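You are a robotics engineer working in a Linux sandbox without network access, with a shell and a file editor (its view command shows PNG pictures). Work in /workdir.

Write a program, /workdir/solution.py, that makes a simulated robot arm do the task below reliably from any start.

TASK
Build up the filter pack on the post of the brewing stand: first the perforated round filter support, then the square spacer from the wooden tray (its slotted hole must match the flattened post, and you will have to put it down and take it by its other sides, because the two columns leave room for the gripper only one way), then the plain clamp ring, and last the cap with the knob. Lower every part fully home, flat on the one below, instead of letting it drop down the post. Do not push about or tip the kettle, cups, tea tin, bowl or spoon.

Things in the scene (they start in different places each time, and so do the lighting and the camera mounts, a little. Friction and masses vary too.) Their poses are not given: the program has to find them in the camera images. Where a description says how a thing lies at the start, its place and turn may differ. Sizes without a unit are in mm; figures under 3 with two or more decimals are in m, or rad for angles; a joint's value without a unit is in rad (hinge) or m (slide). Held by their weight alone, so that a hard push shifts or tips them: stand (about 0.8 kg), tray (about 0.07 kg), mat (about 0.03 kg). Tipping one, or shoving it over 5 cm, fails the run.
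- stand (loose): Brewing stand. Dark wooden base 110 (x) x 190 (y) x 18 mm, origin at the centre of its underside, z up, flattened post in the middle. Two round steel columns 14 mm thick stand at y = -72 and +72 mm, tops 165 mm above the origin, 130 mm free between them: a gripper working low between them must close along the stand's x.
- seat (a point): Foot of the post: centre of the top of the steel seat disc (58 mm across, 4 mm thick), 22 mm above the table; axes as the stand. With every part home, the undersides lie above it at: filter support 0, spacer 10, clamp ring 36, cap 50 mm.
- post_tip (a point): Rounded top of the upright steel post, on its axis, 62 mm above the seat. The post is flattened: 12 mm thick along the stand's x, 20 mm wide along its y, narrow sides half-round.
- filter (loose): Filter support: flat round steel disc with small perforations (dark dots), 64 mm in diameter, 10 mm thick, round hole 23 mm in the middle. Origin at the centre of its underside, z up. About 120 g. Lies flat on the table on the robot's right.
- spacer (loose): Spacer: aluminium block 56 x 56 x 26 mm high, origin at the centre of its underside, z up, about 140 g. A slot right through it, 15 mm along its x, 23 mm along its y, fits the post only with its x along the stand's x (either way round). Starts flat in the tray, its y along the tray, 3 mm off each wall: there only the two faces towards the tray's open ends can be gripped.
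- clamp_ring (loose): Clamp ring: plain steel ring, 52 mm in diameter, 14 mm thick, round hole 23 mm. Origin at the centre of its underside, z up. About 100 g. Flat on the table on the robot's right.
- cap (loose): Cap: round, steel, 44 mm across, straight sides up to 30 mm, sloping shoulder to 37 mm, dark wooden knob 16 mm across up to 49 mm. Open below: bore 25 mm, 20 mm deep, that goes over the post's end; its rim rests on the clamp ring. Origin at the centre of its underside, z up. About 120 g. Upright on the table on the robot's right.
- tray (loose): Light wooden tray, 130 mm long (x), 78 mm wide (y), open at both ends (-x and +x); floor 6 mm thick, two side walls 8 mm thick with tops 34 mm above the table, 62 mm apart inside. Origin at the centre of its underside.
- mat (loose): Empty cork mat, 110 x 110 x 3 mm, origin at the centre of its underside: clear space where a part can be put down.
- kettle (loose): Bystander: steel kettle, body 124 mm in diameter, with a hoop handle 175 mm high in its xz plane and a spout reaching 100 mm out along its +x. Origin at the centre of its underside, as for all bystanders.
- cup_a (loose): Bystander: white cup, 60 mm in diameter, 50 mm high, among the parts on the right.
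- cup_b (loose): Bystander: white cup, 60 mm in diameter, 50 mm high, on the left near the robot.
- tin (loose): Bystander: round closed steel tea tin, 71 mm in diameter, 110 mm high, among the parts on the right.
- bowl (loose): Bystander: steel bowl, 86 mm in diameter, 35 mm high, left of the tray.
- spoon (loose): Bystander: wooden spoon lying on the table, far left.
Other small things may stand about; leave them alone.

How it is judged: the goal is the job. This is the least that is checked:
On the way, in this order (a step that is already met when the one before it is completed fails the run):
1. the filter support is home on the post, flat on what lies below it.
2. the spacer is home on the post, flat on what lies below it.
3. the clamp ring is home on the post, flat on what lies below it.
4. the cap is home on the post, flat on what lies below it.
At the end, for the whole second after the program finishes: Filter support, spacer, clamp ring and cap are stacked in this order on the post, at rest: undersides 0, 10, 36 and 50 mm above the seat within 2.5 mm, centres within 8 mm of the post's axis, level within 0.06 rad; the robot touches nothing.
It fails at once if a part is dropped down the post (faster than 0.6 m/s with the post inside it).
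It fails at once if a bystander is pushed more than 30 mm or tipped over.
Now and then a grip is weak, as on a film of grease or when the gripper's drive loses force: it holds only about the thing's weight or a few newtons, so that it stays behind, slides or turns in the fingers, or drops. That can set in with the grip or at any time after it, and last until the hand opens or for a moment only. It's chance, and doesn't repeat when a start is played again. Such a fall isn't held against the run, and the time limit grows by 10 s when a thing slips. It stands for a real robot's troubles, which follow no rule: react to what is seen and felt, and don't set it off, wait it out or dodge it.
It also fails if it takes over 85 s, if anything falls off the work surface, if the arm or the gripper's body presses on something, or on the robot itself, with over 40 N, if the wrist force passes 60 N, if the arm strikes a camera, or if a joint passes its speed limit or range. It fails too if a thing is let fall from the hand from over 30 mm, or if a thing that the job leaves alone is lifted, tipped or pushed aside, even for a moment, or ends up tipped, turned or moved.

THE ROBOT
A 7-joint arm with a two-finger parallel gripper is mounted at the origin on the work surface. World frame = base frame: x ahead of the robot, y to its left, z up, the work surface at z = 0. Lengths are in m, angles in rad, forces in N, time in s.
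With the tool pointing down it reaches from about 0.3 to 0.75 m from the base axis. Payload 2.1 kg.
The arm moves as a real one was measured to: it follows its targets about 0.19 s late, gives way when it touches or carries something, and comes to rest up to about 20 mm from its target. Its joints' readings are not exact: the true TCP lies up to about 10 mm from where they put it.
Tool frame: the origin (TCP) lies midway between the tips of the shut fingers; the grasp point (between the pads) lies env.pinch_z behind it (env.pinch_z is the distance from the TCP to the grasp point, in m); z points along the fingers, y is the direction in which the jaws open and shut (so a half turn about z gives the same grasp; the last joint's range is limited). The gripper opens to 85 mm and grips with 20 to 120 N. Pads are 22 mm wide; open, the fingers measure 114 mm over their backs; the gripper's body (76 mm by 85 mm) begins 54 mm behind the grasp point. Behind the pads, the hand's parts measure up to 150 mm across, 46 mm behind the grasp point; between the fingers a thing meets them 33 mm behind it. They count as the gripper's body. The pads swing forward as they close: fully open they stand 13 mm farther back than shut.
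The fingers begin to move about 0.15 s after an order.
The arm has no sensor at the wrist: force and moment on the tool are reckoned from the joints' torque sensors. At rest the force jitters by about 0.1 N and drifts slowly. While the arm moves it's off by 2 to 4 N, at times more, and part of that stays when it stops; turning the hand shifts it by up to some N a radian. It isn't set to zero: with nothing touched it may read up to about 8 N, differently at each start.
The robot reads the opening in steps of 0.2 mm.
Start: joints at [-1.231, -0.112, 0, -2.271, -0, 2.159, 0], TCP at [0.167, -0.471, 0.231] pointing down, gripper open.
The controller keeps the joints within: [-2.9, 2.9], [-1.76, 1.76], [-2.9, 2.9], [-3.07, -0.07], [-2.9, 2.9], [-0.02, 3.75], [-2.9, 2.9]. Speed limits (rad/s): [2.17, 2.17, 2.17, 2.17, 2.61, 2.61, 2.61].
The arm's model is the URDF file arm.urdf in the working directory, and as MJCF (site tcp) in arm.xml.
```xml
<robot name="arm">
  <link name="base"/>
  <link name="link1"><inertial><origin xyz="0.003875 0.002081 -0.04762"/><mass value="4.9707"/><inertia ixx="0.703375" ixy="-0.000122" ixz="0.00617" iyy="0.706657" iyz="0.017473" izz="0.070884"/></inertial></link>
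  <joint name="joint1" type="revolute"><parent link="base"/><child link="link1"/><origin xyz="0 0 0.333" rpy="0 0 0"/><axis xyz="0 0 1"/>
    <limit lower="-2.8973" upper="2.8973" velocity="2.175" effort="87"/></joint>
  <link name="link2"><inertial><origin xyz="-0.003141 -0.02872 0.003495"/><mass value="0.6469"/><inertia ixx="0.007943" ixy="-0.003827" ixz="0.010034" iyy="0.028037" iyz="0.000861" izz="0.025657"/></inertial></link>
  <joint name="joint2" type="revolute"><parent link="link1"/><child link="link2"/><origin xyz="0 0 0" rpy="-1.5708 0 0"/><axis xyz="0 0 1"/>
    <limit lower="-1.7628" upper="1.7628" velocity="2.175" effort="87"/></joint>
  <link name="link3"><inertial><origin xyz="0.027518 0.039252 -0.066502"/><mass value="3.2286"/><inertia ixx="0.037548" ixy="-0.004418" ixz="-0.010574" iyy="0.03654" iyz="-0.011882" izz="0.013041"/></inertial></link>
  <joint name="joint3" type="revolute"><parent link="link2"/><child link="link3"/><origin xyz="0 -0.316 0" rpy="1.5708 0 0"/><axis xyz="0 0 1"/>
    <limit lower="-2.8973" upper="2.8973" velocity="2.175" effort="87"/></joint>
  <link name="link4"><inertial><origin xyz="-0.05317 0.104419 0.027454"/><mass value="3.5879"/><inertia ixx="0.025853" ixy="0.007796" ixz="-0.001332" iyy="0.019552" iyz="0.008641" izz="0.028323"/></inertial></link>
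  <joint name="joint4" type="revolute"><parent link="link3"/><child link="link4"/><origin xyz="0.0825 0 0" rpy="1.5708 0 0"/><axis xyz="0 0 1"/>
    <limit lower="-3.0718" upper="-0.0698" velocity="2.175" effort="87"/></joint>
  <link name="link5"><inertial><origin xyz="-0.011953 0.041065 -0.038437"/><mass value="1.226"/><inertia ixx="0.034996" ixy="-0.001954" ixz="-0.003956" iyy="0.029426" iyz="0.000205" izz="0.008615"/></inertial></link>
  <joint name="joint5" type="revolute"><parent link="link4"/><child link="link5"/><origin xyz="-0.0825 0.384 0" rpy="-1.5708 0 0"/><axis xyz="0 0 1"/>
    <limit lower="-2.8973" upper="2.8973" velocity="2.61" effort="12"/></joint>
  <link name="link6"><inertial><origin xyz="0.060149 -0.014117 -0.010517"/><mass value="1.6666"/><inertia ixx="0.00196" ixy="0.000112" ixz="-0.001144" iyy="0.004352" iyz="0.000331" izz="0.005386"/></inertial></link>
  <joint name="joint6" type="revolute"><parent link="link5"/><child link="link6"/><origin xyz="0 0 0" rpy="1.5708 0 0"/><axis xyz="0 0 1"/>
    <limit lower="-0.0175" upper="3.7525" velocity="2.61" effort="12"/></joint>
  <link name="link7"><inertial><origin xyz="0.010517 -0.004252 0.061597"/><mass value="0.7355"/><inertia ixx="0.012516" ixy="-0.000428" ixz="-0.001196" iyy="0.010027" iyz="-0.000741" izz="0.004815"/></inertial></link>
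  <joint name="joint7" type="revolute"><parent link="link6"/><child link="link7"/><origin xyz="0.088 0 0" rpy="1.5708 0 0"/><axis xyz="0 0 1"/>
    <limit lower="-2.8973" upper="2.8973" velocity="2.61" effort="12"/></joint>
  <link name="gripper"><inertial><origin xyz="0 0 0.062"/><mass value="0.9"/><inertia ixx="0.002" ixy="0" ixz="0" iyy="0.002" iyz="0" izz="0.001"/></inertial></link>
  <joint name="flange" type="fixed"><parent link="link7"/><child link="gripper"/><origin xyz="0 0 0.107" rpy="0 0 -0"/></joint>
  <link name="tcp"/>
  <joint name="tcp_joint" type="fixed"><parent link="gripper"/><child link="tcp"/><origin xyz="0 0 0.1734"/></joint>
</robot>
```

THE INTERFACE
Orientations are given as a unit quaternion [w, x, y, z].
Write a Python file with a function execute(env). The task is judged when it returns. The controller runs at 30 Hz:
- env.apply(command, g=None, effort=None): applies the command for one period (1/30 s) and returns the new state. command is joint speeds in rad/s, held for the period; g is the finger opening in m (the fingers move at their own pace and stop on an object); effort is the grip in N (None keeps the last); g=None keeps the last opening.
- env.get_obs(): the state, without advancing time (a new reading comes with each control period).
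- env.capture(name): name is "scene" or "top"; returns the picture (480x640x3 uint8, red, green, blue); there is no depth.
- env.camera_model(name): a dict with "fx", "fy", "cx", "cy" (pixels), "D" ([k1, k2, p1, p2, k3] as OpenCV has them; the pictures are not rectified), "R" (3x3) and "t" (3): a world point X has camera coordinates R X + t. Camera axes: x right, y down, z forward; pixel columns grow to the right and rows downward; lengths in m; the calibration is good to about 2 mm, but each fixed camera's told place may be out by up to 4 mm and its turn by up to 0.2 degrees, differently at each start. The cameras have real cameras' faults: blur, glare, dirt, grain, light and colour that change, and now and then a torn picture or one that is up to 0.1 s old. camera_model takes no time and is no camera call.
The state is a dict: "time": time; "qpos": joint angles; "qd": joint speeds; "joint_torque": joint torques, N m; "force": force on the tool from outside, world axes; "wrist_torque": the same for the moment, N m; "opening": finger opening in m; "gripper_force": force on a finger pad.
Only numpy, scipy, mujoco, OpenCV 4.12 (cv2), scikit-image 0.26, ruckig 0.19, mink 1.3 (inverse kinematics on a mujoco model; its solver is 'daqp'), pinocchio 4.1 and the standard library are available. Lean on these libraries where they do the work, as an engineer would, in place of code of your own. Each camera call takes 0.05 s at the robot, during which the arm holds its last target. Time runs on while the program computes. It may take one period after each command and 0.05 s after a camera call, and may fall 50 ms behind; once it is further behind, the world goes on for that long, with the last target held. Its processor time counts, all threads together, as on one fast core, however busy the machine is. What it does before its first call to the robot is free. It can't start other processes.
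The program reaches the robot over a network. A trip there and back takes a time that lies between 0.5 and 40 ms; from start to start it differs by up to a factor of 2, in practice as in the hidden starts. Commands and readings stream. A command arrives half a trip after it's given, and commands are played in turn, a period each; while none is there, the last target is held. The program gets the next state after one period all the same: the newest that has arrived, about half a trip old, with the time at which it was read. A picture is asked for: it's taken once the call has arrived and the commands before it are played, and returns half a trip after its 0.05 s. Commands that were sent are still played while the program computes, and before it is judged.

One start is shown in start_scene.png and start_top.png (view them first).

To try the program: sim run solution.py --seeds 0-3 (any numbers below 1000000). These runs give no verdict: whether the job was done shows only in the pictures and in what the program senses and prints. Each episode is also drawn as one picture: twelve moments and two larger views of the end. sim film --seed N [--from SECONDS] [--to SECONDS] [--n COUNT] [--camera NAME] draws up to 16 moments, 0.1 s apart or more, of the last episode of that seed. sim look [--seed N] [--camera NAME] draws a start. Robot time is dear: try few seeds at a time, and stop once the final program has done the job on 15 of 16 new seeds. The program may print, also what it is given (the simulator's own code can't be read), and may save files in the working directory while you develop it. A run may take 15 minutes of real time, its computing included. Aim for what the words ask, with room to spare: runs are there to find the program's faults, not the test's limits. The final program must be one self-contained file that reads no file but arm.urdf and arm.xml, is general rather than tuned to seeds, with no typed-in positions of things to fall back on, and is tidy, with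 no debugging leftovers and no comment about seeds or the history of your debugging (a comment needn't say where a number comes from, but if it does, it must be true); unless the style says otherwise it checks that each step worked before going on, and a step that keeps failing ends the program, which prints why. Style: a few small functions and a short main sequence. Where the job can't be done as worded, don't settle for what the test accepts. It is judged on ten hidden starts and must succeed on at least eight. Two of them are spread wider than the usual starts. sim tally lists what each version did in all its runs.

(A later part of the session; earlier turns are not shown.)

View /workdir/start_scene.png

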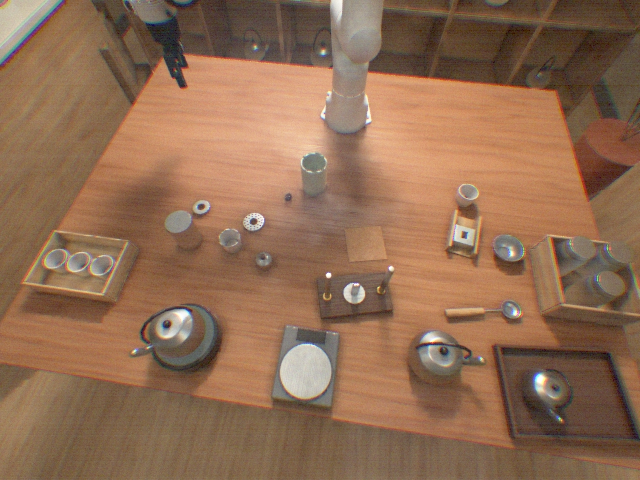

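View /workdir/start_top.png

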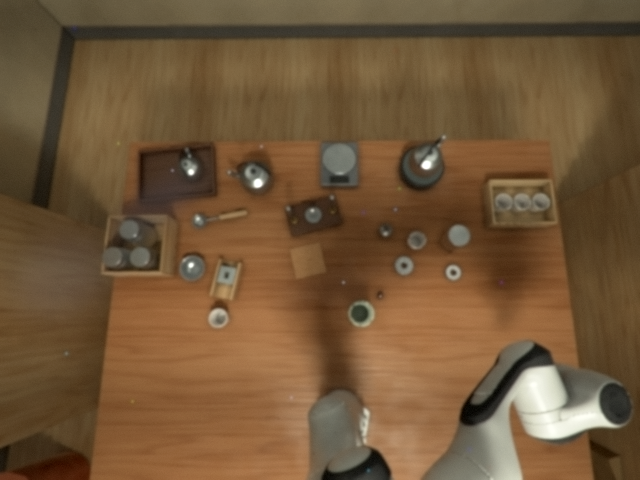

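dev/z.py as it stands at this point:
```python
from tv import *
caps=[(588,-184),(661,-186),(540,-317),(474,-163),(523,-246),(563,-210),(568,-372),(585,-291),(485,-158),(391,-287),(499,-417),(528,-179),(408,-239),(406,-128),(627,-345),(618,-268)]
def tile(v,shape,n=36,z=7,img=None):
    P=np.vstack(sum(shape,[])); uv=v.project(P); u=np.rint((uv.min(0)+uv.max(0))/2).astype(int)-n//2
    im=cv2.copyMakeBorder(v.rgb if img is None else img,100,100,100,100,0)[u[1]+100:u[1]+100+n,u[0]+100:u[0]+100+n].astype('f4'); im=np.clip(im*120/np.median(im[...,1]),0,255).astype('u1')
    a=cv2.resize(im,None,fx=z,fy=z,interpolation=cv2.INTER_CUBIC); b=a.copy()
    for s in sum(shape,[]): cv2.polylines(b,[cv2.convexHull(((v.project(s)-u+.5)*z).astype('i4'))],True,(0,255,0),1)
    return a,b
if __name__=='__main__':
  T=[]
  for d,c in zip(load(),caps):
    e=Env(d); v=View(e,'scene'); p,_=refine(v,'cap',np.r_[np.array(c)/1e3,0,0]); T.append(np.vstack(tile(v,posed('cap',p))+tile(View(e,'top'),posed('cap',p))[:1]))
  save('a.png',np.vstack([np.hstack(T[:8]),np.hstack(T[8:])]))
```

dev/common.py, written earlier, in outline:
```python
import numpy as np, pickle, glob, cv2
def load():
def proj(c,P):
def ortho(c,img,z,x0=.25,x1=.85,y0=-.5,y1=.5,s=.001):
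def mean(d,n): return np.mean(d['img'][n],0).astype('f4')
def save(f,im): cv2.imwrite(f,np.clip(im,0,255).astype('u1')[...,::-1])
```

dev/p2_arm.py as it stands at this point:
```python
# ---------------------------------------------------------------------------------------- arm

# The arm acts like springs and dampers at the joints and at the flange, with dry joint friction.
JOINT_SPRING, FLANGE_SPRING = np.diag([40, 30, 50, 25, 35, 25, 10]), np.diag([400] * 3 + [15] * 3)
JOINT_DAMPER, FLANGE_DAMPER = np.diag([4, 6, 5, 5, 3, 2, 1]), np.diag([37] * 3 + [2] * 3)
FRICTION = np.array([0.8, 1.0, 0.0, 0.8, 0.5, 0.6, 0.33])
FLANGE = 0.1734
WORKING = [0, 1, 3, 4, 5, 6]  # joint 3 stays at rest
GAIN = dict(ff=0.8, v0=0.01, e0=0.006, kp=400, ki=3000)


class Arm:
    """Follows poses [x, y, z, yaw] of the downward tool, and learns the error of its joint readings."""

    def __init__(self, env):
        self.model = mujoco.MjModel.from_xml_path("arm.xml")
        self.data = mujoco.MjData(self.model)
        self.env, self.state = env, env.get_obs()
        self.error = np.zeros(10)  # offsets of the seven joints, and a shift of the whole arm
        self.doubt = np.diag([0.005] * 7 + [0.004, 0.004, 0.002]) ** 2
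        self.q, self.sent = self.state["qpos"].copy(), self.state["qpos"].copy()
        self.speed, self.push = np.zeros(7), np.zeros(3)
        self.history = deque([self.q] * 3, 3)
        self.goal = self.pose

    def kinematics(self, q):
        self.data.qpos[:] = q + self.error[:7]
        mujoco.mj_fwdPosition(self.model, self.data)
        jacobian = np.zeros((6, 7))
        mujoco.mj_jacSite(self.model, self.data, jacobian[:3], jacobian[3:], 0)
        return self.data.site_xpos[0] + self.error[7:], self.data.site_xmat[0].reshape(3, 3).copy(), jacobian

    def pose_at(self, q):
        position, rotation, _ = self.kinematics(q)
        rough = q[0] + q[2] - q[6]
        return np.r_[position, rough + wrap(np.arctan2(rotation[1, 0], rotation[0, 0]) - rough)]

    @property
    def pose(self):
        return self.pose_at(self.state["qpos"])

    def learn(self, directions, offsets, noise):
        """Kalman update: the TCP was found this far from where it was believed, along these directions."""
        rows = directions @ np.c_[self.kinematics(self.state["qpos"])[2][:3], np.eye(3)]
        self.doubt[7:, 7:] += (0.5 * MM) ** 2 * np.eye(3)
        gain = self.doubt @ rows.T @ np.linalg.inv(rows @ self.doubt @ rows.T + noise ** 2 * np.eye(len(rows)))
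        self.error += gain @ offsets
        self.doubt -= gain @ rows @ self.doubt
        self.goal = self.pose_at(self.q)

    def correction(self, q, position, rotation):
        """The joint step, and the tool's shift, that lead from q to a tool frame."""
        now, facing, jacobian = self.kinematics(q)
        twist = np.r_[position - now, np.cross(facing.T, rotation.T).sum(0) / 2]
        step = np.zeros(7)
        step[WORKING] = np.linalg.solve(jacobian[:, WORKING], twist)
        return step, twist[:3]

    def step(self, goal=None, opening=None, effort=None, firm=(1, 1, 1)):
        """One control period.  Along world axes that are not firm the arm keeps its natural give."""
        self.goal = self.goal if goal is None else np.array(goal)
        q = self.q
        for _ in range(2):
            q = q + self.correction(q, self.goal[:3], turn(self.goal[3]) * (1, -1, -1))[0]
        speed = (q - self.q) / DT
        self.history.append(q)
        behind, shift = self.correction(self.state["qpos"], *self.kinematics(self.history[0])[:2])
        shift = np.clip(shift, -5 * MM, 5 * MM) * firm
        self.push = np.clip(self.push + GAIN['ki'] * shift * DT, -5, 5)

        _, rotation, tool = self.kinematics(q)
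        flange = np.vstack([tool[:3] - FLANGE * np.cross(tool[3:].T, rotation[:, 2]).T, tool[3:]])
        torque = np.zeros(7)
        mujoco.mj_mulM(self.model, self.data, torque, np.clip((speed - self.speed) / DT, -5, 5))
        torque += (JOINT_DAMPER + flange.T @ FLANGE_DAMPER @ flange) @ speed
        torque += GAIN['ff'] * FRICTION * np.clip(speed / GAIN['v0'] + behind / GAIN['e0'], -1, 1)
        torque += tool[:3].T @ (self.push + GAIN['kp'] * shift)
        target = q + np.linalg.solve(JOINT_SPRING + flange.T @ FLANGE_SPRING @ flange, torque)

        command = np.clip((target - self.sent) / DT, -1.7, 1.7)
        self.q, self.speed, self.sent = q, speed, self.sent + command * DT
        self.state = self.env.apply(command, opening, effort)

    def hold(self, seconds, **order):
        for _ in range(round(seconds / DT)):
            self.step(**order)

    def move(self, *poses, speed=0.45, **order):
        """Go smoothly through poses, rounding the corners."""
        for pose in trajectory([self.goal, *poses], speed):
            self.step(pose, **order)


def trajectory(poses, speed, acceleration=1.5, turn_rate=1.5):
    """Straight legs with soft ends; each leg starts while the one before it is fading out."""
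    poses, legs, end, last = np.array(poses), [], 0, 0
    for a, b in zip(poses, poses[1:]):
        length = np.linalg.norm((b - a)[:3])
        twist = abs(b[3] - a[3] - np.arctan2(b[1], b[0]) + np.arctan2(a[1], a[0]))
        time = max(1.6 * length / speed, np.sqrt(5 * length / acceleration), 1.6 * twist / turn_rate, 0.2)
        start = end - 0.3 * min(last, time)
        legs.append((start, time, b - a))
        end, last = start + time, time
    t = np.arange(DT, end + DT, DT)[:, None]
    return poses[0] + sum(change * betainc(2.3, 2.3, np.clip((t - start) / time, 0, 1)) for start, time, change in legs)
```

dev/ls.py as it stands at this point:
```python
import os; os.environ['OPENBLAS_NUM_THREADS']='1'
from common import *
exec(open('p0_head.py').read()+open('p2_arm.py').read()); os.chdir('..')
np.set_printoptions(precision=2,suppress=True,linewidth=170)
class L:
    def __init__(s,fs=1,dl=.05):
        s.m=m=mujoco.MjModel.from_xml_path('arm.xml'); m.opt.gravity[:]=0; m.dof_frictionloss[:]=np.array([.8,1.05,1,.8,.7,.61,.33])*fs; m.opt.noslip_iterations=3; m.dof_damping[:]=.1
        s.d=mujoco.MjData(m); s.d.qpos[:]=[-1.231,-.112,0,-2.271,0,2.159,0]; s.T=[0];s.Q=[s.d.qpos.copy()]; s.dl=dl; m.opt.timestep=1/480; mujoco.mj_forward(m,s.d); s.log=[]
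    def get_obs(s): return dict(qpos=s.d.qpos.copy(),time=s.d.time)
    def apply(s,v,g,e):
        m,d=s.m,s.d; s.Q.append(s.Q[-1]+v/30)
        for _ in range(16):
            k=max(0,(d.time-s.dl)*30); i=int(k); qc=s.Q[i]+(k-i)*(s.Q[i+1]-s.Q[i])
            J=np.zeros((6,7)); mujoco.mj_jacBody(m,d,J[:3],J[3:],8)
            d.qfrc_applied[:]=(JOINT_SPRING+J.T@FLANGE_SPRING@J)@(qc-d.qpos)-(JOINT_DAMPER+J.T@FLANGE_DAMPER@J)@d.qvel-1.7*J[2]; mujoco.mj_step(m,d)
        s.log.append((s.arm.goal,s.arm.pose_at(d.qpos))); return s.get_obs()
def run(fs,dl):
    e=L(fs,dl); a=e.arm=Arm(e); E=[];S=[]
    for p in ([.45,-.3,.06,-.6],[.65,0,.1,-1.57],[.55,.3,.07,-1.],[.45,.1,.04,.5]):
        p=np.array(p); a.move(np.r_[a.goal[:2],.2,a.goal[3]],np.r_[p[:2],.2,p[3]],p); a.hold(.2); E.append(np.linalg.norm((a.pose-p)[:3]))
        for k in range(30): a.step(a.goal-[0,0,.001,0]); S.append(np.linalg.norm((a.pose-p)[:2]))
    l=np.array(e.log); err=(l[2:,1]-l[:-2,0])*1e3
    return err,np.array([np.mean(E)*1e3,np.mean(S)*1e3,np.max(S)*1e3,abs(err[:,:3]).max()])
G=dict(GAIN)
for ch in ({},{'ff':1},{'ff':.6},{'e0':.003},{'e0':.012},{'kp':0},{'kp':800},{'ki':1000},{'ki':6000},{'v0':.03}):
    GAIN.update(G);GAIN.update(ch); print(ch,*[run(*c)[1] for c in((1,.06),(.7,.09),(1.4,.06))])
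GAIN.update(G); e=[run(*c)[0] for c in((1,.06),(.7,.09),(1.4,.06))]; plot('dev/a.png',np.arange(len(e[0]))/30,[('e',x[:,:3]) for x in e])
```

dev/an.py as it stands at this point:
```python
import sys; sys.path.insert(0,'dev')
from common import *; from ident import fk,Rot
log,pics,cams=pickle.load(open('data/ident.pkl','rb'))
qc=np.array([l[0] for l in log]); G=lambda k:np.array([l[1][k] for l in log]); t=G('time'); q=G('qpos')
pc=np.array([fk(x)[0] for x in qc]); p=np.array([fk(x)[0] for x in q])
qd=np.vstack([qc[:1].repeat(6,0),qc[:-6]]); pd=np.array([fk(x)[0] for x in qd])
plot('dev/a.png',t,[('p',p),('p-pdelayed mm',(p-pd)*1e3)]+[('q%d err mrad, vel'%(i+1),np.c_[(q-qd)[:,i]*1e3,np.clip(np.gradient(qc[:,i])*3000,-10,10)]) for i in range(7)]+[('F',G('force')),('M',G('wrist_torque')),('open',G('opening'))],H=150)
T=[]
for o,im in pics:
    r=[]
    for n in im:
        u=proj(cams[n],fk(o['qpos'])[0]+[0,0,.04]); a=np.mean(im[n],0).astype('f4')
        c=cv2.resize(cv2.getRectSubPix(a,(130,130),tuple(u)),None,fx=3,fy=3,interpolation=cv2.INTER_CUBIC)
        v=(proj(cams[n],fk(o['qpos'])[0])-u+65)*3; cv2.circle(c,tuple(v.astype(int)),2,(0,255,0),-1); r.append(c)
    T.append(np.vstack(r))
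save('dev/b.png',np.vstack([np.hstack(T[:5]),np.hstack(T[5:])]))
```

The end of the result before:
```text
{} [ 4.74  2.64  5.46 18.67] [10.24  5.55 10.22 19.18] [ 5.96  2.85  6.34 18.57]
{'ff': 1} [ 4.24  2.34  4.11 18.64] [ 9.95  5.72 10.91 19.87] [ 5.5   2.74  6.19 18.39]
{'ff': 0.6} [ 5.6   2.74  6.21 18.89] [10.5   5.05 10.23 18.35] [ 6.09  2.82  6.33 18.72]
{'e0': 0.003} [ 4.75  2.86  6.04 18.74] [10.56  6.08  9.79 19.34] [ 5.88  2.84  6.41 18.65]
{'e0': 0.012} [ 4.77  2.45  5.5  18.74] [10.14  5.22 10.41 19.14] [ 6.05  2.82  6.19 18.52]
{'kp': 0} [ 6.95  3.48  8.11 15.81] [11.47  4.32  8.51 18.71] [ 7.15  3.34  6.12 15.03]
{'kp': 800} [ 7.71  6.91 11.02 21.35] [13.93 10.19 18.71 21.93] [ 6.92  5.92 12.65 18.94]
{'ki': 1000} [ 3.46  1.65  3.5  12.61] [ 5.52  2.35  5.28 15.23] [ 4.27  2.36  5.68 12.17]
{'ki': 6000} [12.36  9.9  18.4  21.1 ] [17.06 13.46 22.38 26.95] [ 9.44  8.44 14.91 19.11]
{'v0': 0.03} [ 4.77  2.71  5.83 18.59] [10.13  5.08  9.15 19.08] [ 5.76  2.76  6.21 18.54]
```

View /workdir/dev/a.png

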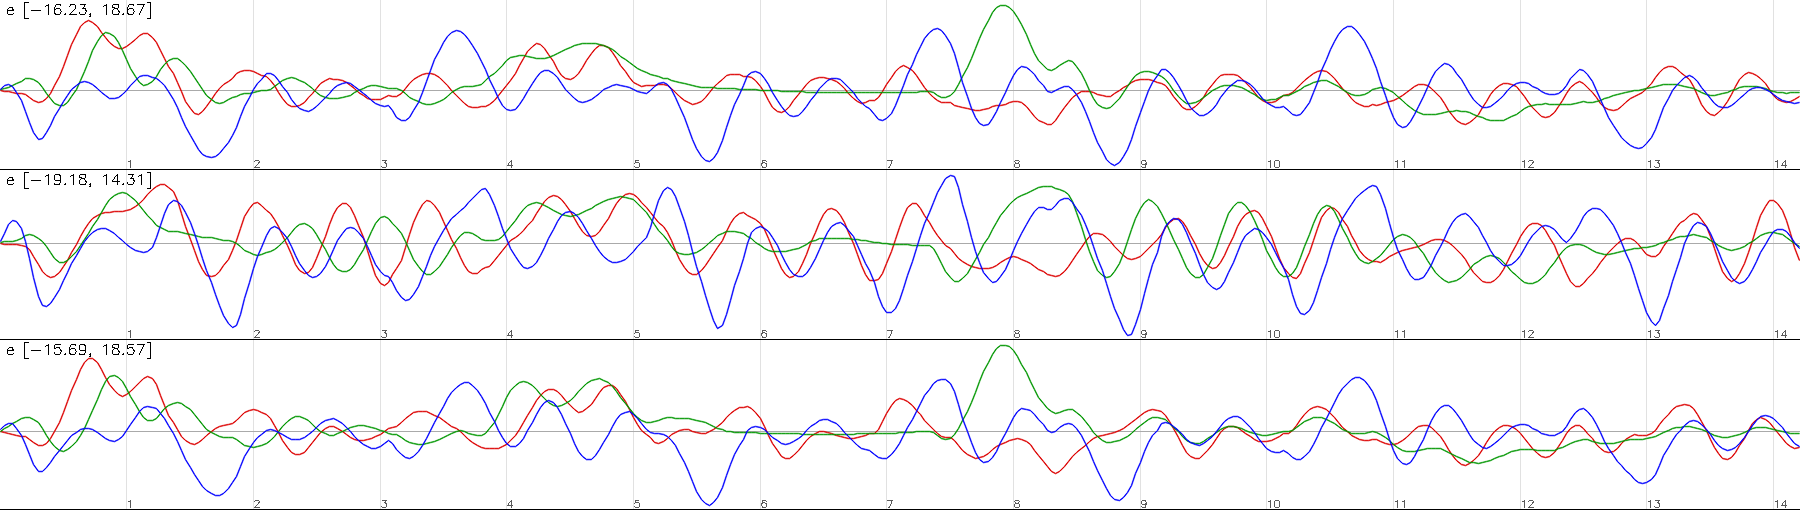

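```bash
cd /workdir/dev; python - <<'E'
s=open('p2_arm.py').read()
s=s.replace("deque([self.q] * 3, 3)","deque([self.q] * 4, 4)")
s=s.replace("kp=400, ki=3000","kp=200, ki=1500, kd=40")
s=s.replace("self.speed, self.push = np.zeros(7), np.zeros(3)","self.speed, self.push, self.shift = np.zeros(7), np.zeros(3), np.zeros(3)")
s=s.replace("GAIN['kp'] * shift)","GAIN['kp'] * shift + GAIN['kd'] * (shift - self.shift) / DT)\n        self.shift = shift")
open('p2_arm.py','w').write(s)
s=open('ls.py').read()
s=s.replace("{'kp':800},{'ki':1000},{'ki':6000}","{'kp':400},{'ki':700},{'ki':2500},{'kd':0},{'kd':20},{'kd':70}")
open('ls.py','w').write(s)
E
python ls.py
```

```text
{} [2.98 0.85 1.88 5.58] [ 2.05  0.81  1.88 12.73] [2.27 0.83 2.04 6.11]
{'ff': 1} [3.32 0.81 2.36 6.31] [ 1.56  0.9   2.14 12.86] [2.57 0.87 1.96 6.01]
{'ff': 0.6} [2.78 0.87 2.   5.17] [ 2.9   0.85  2.86 12.75] [1.92 0.8  2.04 6.52]
{'e0': 0.003} [2.99 0.84 1.68 5.58] [ 1.78  0.76  1.76 12.62] [2.42 0.87 2.09 6.11]
{'e0': 0.012} [2.91 0.85 2.39 5.58] [ 2.41  0.76  2.3  12.48] [1.94 0.74 1.92 6.17]
{'kp': 0} [2.54 0.93 2.48 5.59] [ 2.88  0.57  1.72 12.37] [1.72 0.93 2.29 6.46]
{'kp': 400} [3.01 0.82 2.25 5.57] [ 2.36  1.16  2.83 12.51] [2.42 0.86 2.14 5.94]
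{'ki': 700} [2.2  0.83 1.43 5.53] [ 2.57  1.54  2.56 13.03] [1.55 0.69 1.74 5.8 ]
{'ki': 2500} [3.84 0.99 2.5  5.63] [ 2.9   0.68  2.68 12.34] [3.25 1.18 2.98 6.15]
{'kd': 0} [4.75 1.47 3.84 6.69] [ 3.84  1.36  3.75 14.05] [3.49 1.59 3.84 6.42]
{'kd': 20} [3.76 1.06 2.88 5.88] [ 2.66  0.83  2.66 13.  ] [2.97 1.1  3.04 6.22]
{'kd': 70} [3.76 4.37 9.1  9.74] [ 2.28  4.47 11.33 17.56] [1.84 1.73 6.85 9.23]
{'v0': 0.03} [3.11 0.83 1.92 5.58] [ 1.9   0.83  1.99 12.24] [2.46 0.86 2.07 5.9 ]
```

```bash
cd /workdir/dev; python - <<'E'
s=open('p2_arm.py').read()
s=s.replace("kp=200, ki=1500, kd=40","kp=200, ki=1500, kd=30")
s=s.replace("GAIN['ki'] * shift * DT,","GAIN['ki'] * shift * DT / (1 + 10 * np.abs(speed).max()),")
open('p2_arm.py','w').write(s)
E
cat > p1b_hand.py <<'E'
def setback(opening):
    """How far the fingertips stand behind the TCP: they swing on links 57.5 mm long."""
    return 57.2 * MM - np.sqrt((57.5 * MM) ** 2 - (opening / 2 - 5.7 * MM) ** 2)


def hand_shape(opening):
    """The black parts of the gripper in the tool frame, as one layer."""
    def link(half_width, *outline):
        return np.array([(x, y, z) for y, z in outline for x in (-half_width, half_width)]) * MM

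    y, z = opening / 2 / MM, -setback(opening) / MM
    swing = np.arcsin(37 / 57.5) - np.arcsin((y - 5.7) / 57.5) - 0.12
    ky, kz = 30.6 + 31.7 * np.cos(swing), -107.7 + 31.7 * np.sin(swing)
    finger = [link(11, (y, z), (y + 7, z), (y + 8, z - 37), (y, z - 37)),
              link(7, (y + 7, z - 14), (y + 14, z - 30), (y + 14, z - 42), (y + 3, z - 42)),
              link(13.5, (y + 2, z - 40), (y + 14, z - 36), (y + 31, z - 55), (y + 28, z - 63), (y + 2, z - 55)),
              link(13.5, (y + 31, z - 56), (y + 20, z - 58), (ky - 5, kz - 4), (ky + 6, kz - 3)),
              link(19.5, (y + 12, z - 53), (y + 5, z - 46), (8, -99), (17, -106)),
              link(11, (ky, kz + 5), (ky + 2, kz - 5), (30, -114), (28, -102))]
    body = [cylinder(37.5, -173, -125), box(50, 85, -125, -100), box(45, 40, -100, -92)]
    return [finger + [solid * (1, -1, 1) for solid in finger] + body]


def find_fingers(view, backdrop, position, rotation, opening):
    """How far the fingers are seen from where they should be, along two directions across the line of sight."""
    sight = position - view.centre
    across = np.linalg.svd(sight[None])[2][1:]
    hand = hand_shape(opening)
    tips = placed([pair(box, opening / 2 / MM + 6, 40, 36, 8, -45)], position, rotation)
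    wrist = placed([[cylinder(52, -168, -330), box(60, 70, -185, -235) @ turn(np.pi / 4).T + (0.047, 0.047, 0)]],
                   position, rotation)
    corner, size, crop = view.window(tips)
    used = (view.paint(tips, corner, size)[..., 0] > 0.01) & (view.paint(wrist, corner, size)[..., 0] < 0.01)
    if used.sum() < 100:
        return across, np.zeros(2), 0.0
    seen, empty = view.rgb[crop][used] * 1.0, backdrop.rgb[crop][used] * 1.0
    slope = np.c_[np.argwhere(used) / size[::-1], np.ones(len(seen))]

    def residual(x):
        cover = view.paint(placed(hand, position + x @ across * MM, rotation), corner, size)[used]
        basis = np.dstack([((1 - cover) * empty)[..., None] * slope[:, None], cover[..., None] * np.eye(3),
                           (1 - cover)[..., None] * np.eye(3)]).reshape(-1, 9)
        return basis @ np.linalg.solve(basis.T @ basis + 1e-3 * np.eye(9), basis.T @ seen.ravel()) - seen.ravel()

    start = min((np.array([i, j]) for i in (-7, 0, 7) for j in (-7, 0, 7)), key=lambda x: residual(x).var())
    offset = start + descend(lambda x: residual(start + x), 2)
    return across, offset * MM, 1 - residual(offset).var() / seen.var(0).mean()


E
cat > th.py <<'E'
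from z import *
exec(open('p1b_hand.py').read()+open('p2_arm.py').read()); os.chdir('..')
log,pics,cams=pickle.load(open('data/ident.pkl','rb'))
class E0:
    def get_obs(s): return pics[0][0]
a=Arm(E0()); V=[View(Env(dict(cams=cams,img=im)),'scene') for o,im in pics]; T=[]
for (o,im),v in list(zip(pics,V))[1:]:
    a.state=o; p,R,_=a.kinematics(o['qpos']); t0=time.process_time()
    A,x,q=find_fingers(v,V[0],p,R,o['opening']); print(p*1e3,x@A*1e3,round(q,2),time.process_time()-t0)
    T.append(np.vstack(tile(v,placed(hand_shape(o['opening']),p+x@A,R),80,5))); a.learn(A,x,.001)
print(a.error*1e3)
T.append(T[0]); save('dev/a.png',np.vstack([np.hstack(T[:5]),np.hstack(T[5:])]))
E
python th.py
```

View /workdir/dev/a.png

```text
[ 445.9 -297.   218. ] [-6.4  5.4  2.2] 0.88 0.029042891000000015
[ 394.1 -292.5   70.2] [-0.7 -0.5  0.8] 0.86 0.019061146999999945
[ 392.  -294.5   69.8] [ 2.4 -3.2 -0.3] 0.79 0.02435195000000001
[448.7 -87.8  82.3] [-0.5 -3.7  1. ] 0.79 0.020080398000000055
[489.1  96.1  76.8] [ 0.1 11.   0.4] 0.79 0.025886369999999936
[493.3 107.7  85.9] [-1.4 -0.6  0.8] 0.86 0.015166856000000006
[590.7 303.8 104.6] [0.8 1.9 0.2] 0.88 0.016154485999999912
[643.8 -37.8 234.3] [ 1.4 -2.9 -0.2] 0.83 0.021675998999999946
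[646.5 -39.4 117.3] [-0.8 -2.2  0.6] 0.89 0.02120760799999999
[ 0.5 -5.4  2.   1.   0.3  1.1  0.  -6.3  2.2  3.7]
```

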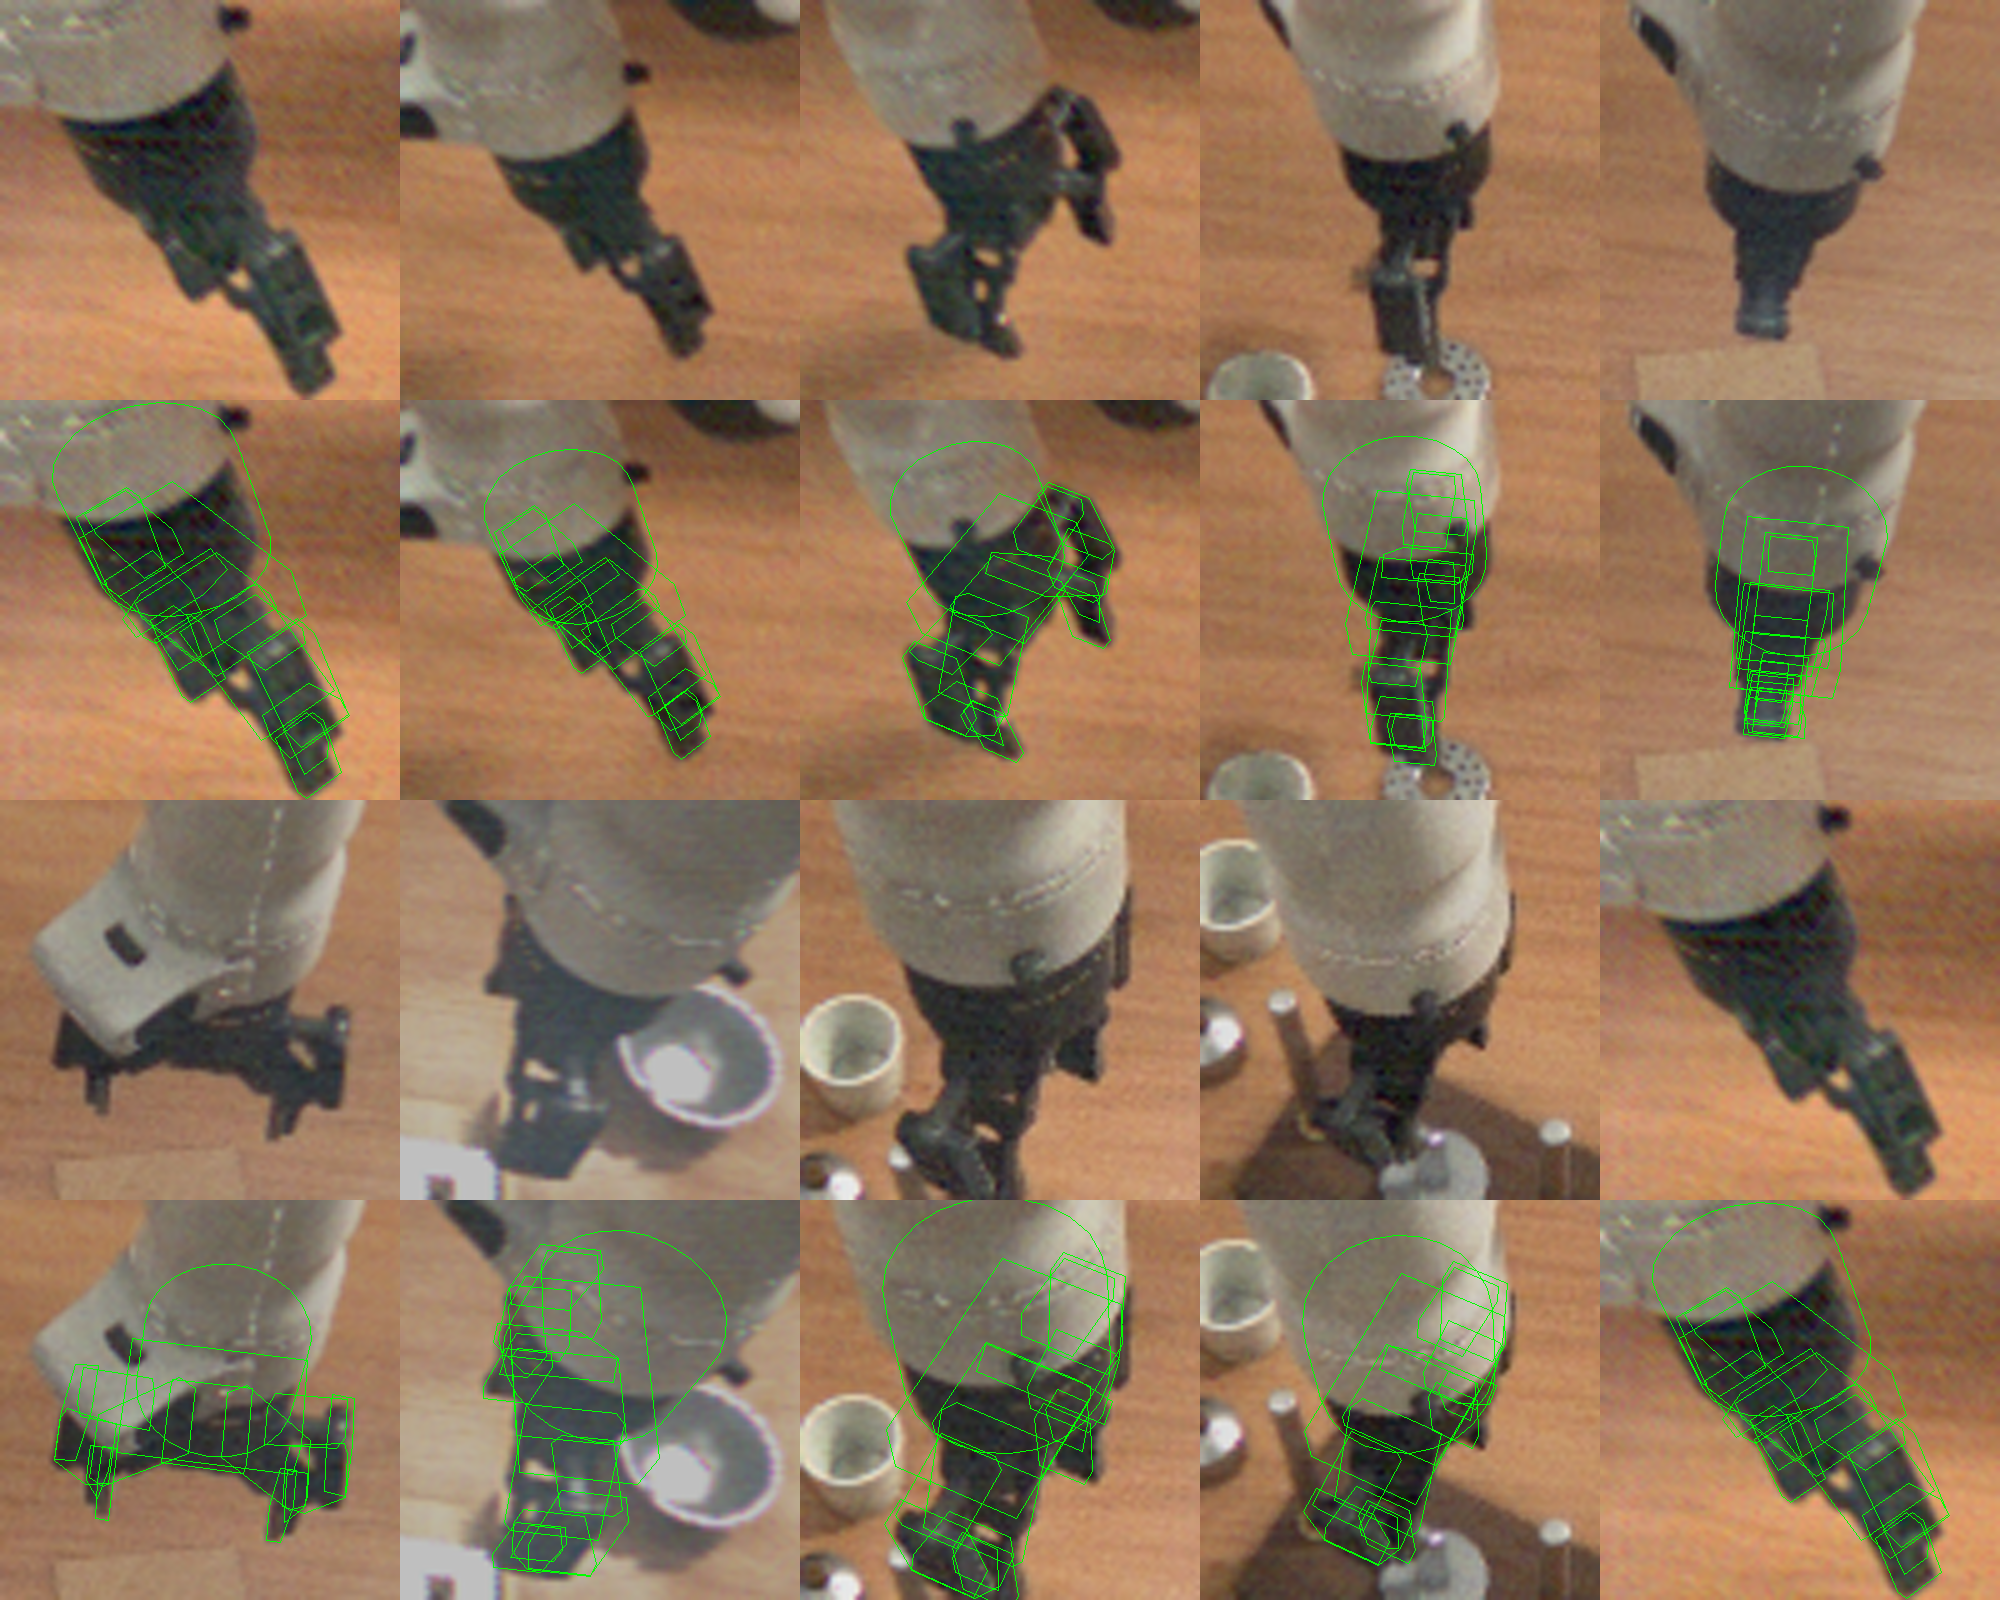

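```bash
cd /workdir/dev; cat > cal_main.py <<'E'
import pickle
def execute(env):
    a=Arm(env); pics=[]; log=[]; st=a.step
    def step(*x,**k): st(*x,**k); log.append((a.goal,a.pose,a.state,a.sent))
    a.step=step
    def snap(): a.hold(.4); pics.append((a.state,{'scene':[env.capture('scene') for _ in range(3)]},env.get_obs()))
    def go(*p): p=np.array(p); a.move(np.r_[a.goal[:2],.2,a.goal[3]],np.r_[p[:2],.2,p[3]],p)
    def touch():
        g=a.goal; a.move(np.r_[g[:2],.015,g[3]])
        while a.goal[2]>a.pose[2]-.010: a.step(a.goal-[0,0,.001,0],firm=(1,1,0))
        print('touch',a.pose,a.state['force']); a.move(g)
    snap()
    for xy,y0 in(((.42,-.35),-2.9),((.47,.02),-2.4)):
        go(*xy,.07,y0)
        for k in range(9):
            a.move([*xy,.07,y0+k*.55],opening=(.08,.06)[k%2]); snap()
        touch()
    a.move([.47,.02,.07,-1])
    for d in([0,.03,0,0],[0,-.03,0,0],[.03,0,0,0],[-.03,0,0,0],[0,0,.03,0],[0,0,-.03,0]):
        g=a.goal; a.move(g+d); a.move(g); snap()
    for p in((.56,-.09,.07,-1.57),(.6,.3,.07,-1.2)): go(*p); snap(); touch()
    pickle.dump((log,pics,{n:env.camera_model(n) for n in('scene','top')}),open('data/cal.pkl','wb'))
E
cat p0_head.py p2_arm.py cal_main.py > cal.py; cd ..; sim run dev/cal.py --seeds 13; cd dev; python - <<'E'
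from common import *
log,pics,c=pickle.load(open('../data/cal.pkl','rb'))
g=np.array([l[0] for l in log]);p=np.array([l[1] for l in log]);G=lambda k:np.array([l[2][k] for l in log])[2:]
e=(p[2:]-g[:-2])*1e3
plot('a.png',G('time'),[('p',p[2:,:3]),('e',e[:,:3]),('eclip',np.clip(e[:,:3],-3,3)),('yaw',e[:,3]),('F',G('force'))],H=220)
E
```

View /workdir/dev/a.png

```text
seed 13: stopped at 54.27 s: the program stopped with an error, or used up its computing time (54.27 s)
  peaks (forces smoothed over 0.04 s; joint_speed as a share of its limit): {'wrist_N': 10.72, 'joint_speed': 0.6}
  printed:
    Traceback (most recent call last):
      File "/workdir/dev/cal.py", line 164, in execute
        pickle.dump((log,pics,{n:env.camera_model(n) for n in('scene','top')}),open('data/cal.pkl','wb'))
        ~~~~~~~~~~~^^^^^^^^^^^^^^^^^^^^^^^^^^^^^^^^^^^^^^^^^^^^^^^^^^^^^^^^^^^^^^^^^^^^^^^^^^^^^^^^^^^^^^
    OSError: [Errno 27] File too large
    touch [ 0.42002904 -0.35028567 -0.01040204  1.50129897] [1.50605677 7.14059937 8.29934223]
    touch [ 0.47226412  0.01998708 -0.00770616  2.00109178] [-0.09293912  2.62863981  9.57308937]
    touch [ 0.5598059  -0.09042473 -0.00999646 -1.57058566] [-3.37069746  4.18887035  9.52074602]
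    touch [ 0.60001003  0.30016492 -0.00966647 -1.19939683] [-3.10290248  3.43896482  9.47430231]
seed 13 drawn, picture: /workdir/pics/film_18_13.png
1 run
Traceback (most recent call last):
  File "<stdin>", line 2, in <module>
_pickle.UnpicklingError: pickle data was truncated
```

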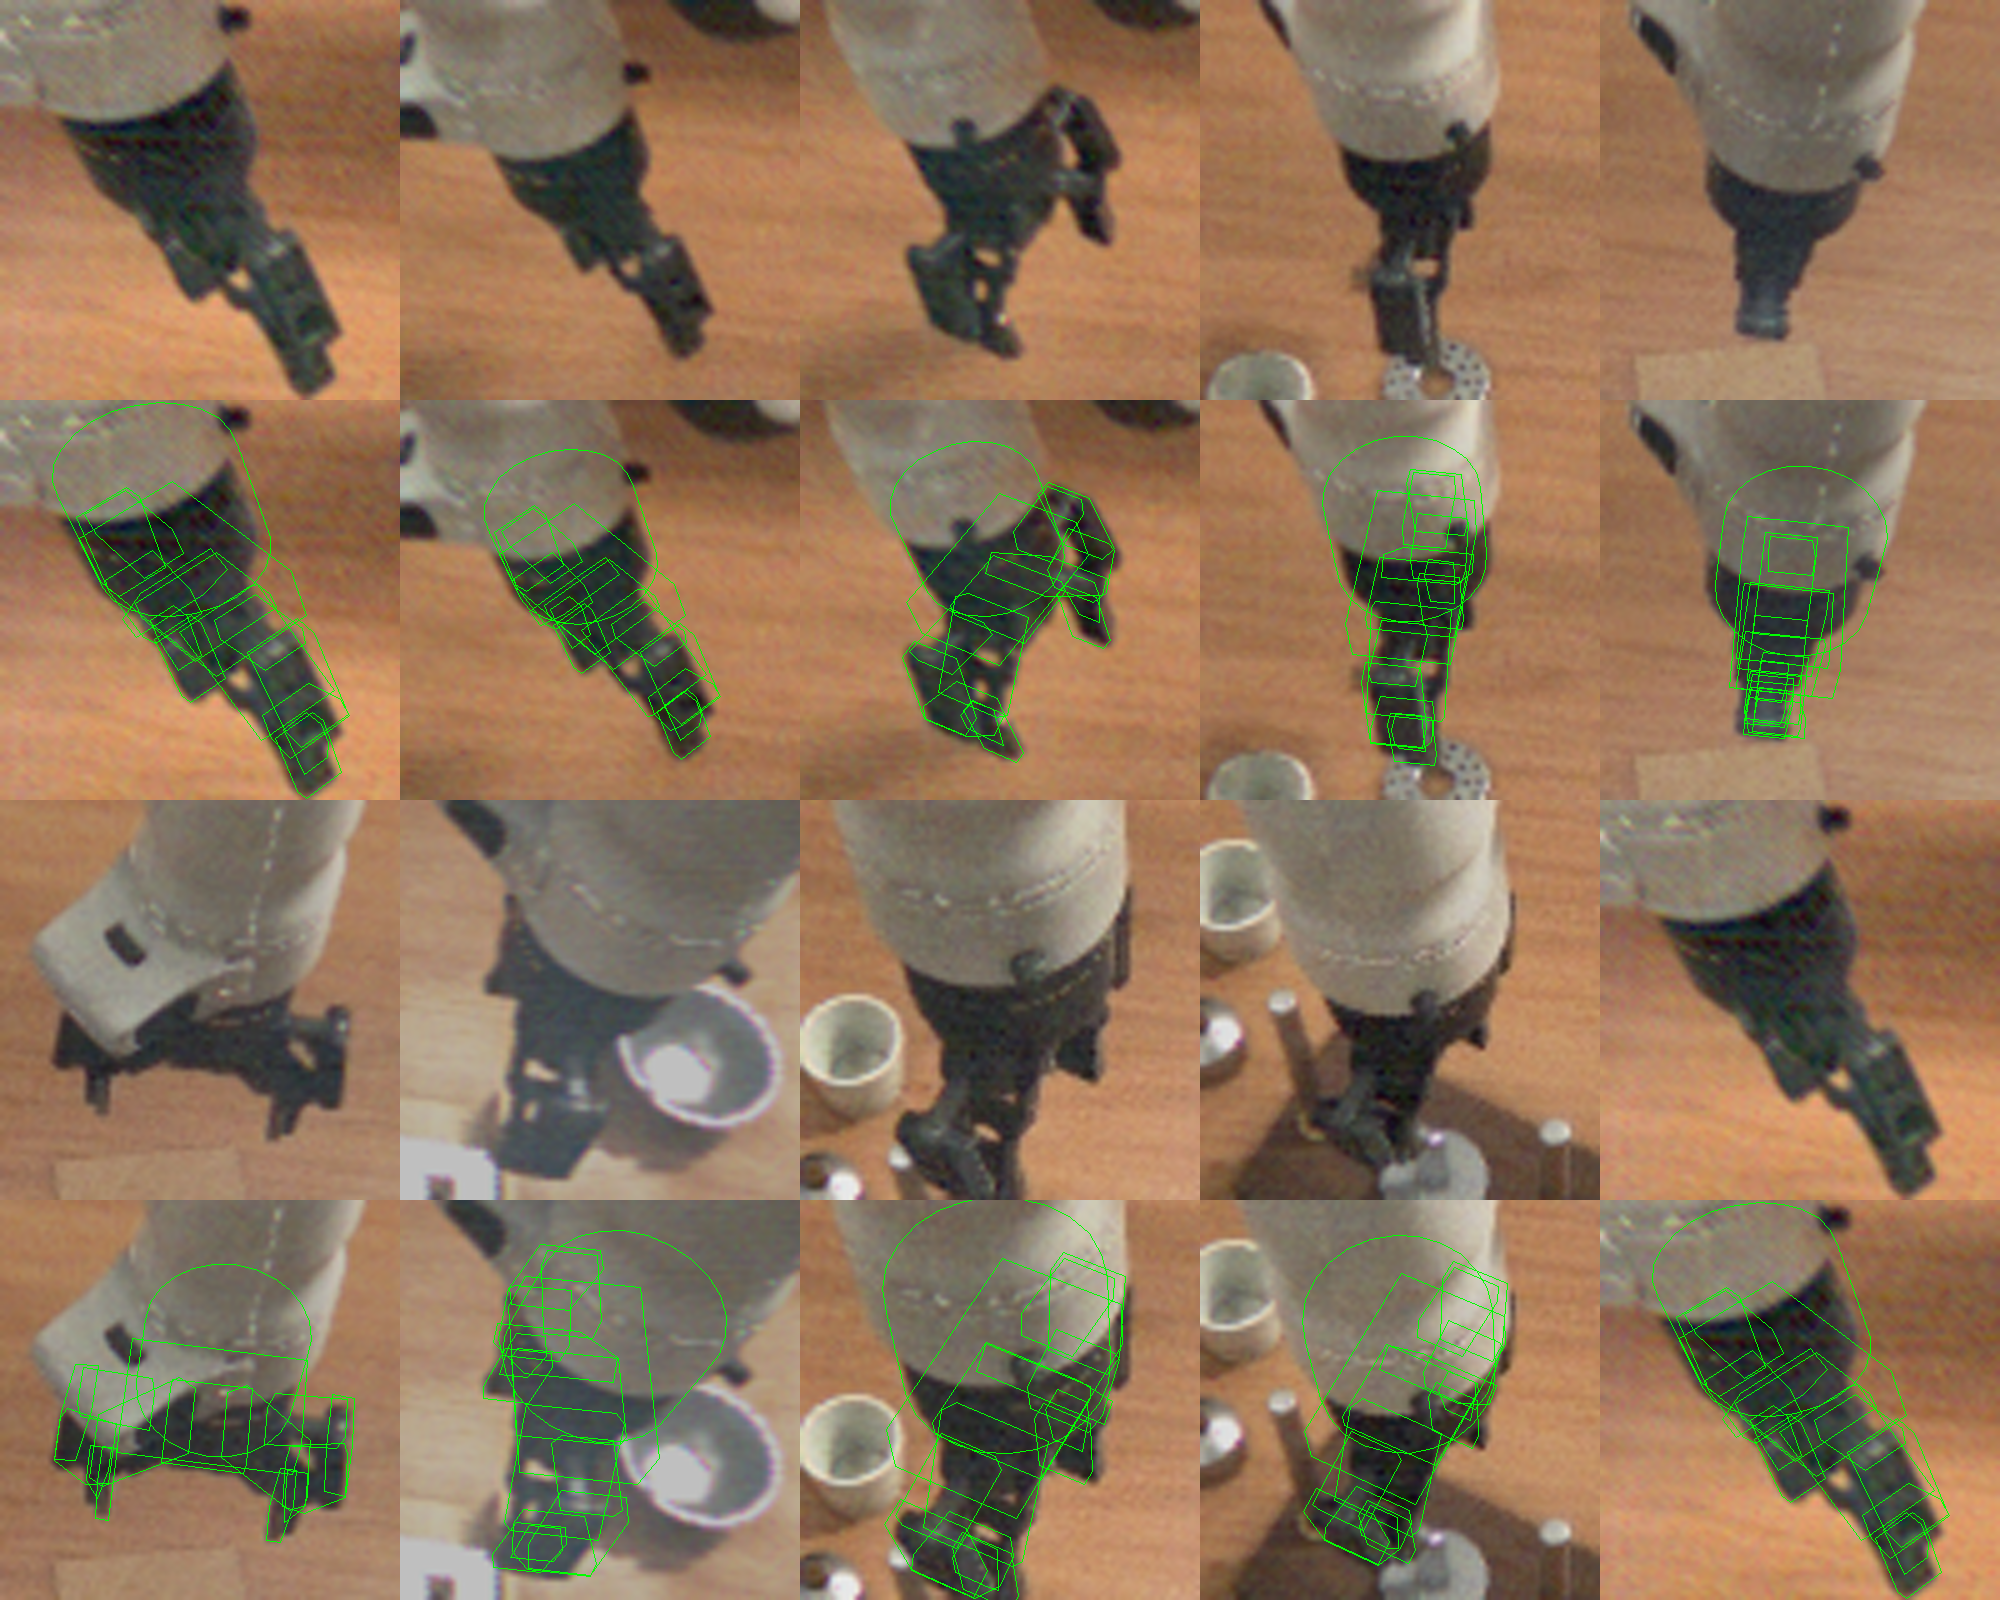

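```bash
cd /workdir/dev; ls -la ../data/cal.pkl; df -h . | tail -1; python - <<'E'
from common import *
u=pickle._Unpickler(open('../data/cal.pkl','rb'))
try: u.load()
except Exception as e: print(repr(e))
M=list(u.memo.values())
log=[m for m in M if isinstance(m,list) and len(m)>500][0]
pics=[m for m in M if isinstance(m,tuple) and len(m)==3 and isinstance(m[1],dict) and 'scene' in m[1]]
print(len(pics)); pickle.dump((log,[(p[2],p[1]) for p in pics],load()[13]['cams']),open('../data/cal2.pkl','wb'))
g=np.array([l[0] for l in log]);p=np.array([l[1] for l in log]);G=lambda k:np.array([l[2][k] for l in log])[2:]
e=(p[2:]-g[:-2])*1e3
plot('a.png',G('time'),[('p',p[2:,:3]),('e',e[:,:3]),('eclip',np.clip(e[:,:3],-3,3)),('yaw',e[:,3]),('F',G('force'))],H=220)
print([round(abs(p[0]['qpos']-p[2]['qpos']).max()*1e3,1) for p in pics],pics[1][0]['time'],pics[1][2]['time'])
E
rm ../data/cal.pkl
```

View /workdir/dev/a.png

```text
-rw-r--r-- 1 agent agent 67108864 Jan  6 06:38 ../data/cal.pkl
/dev/vda        252G  2.7G   79G   4% /
EOFError()
23
[np.float64(1.3), np.float64(0.0), np.float64(0.1), np.float64(0.2), np.float64(0.1), np.float64(0.1), np.float64(0.1), np.float64(0.0), np.float64(0.0), np.float64(0.0), np.float64(0.0), np.float64(0.6), np.float64(0.4), np.float64(0.0), np.float64(0.1), np.float64(0.0), np.float64(0.0), np.float64(0.1), np.float64(0.0), np.float64(0.1), np.float64(0.4), np.float64(0.0), np.float64(0.0)] 4.2083 4.3833
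```

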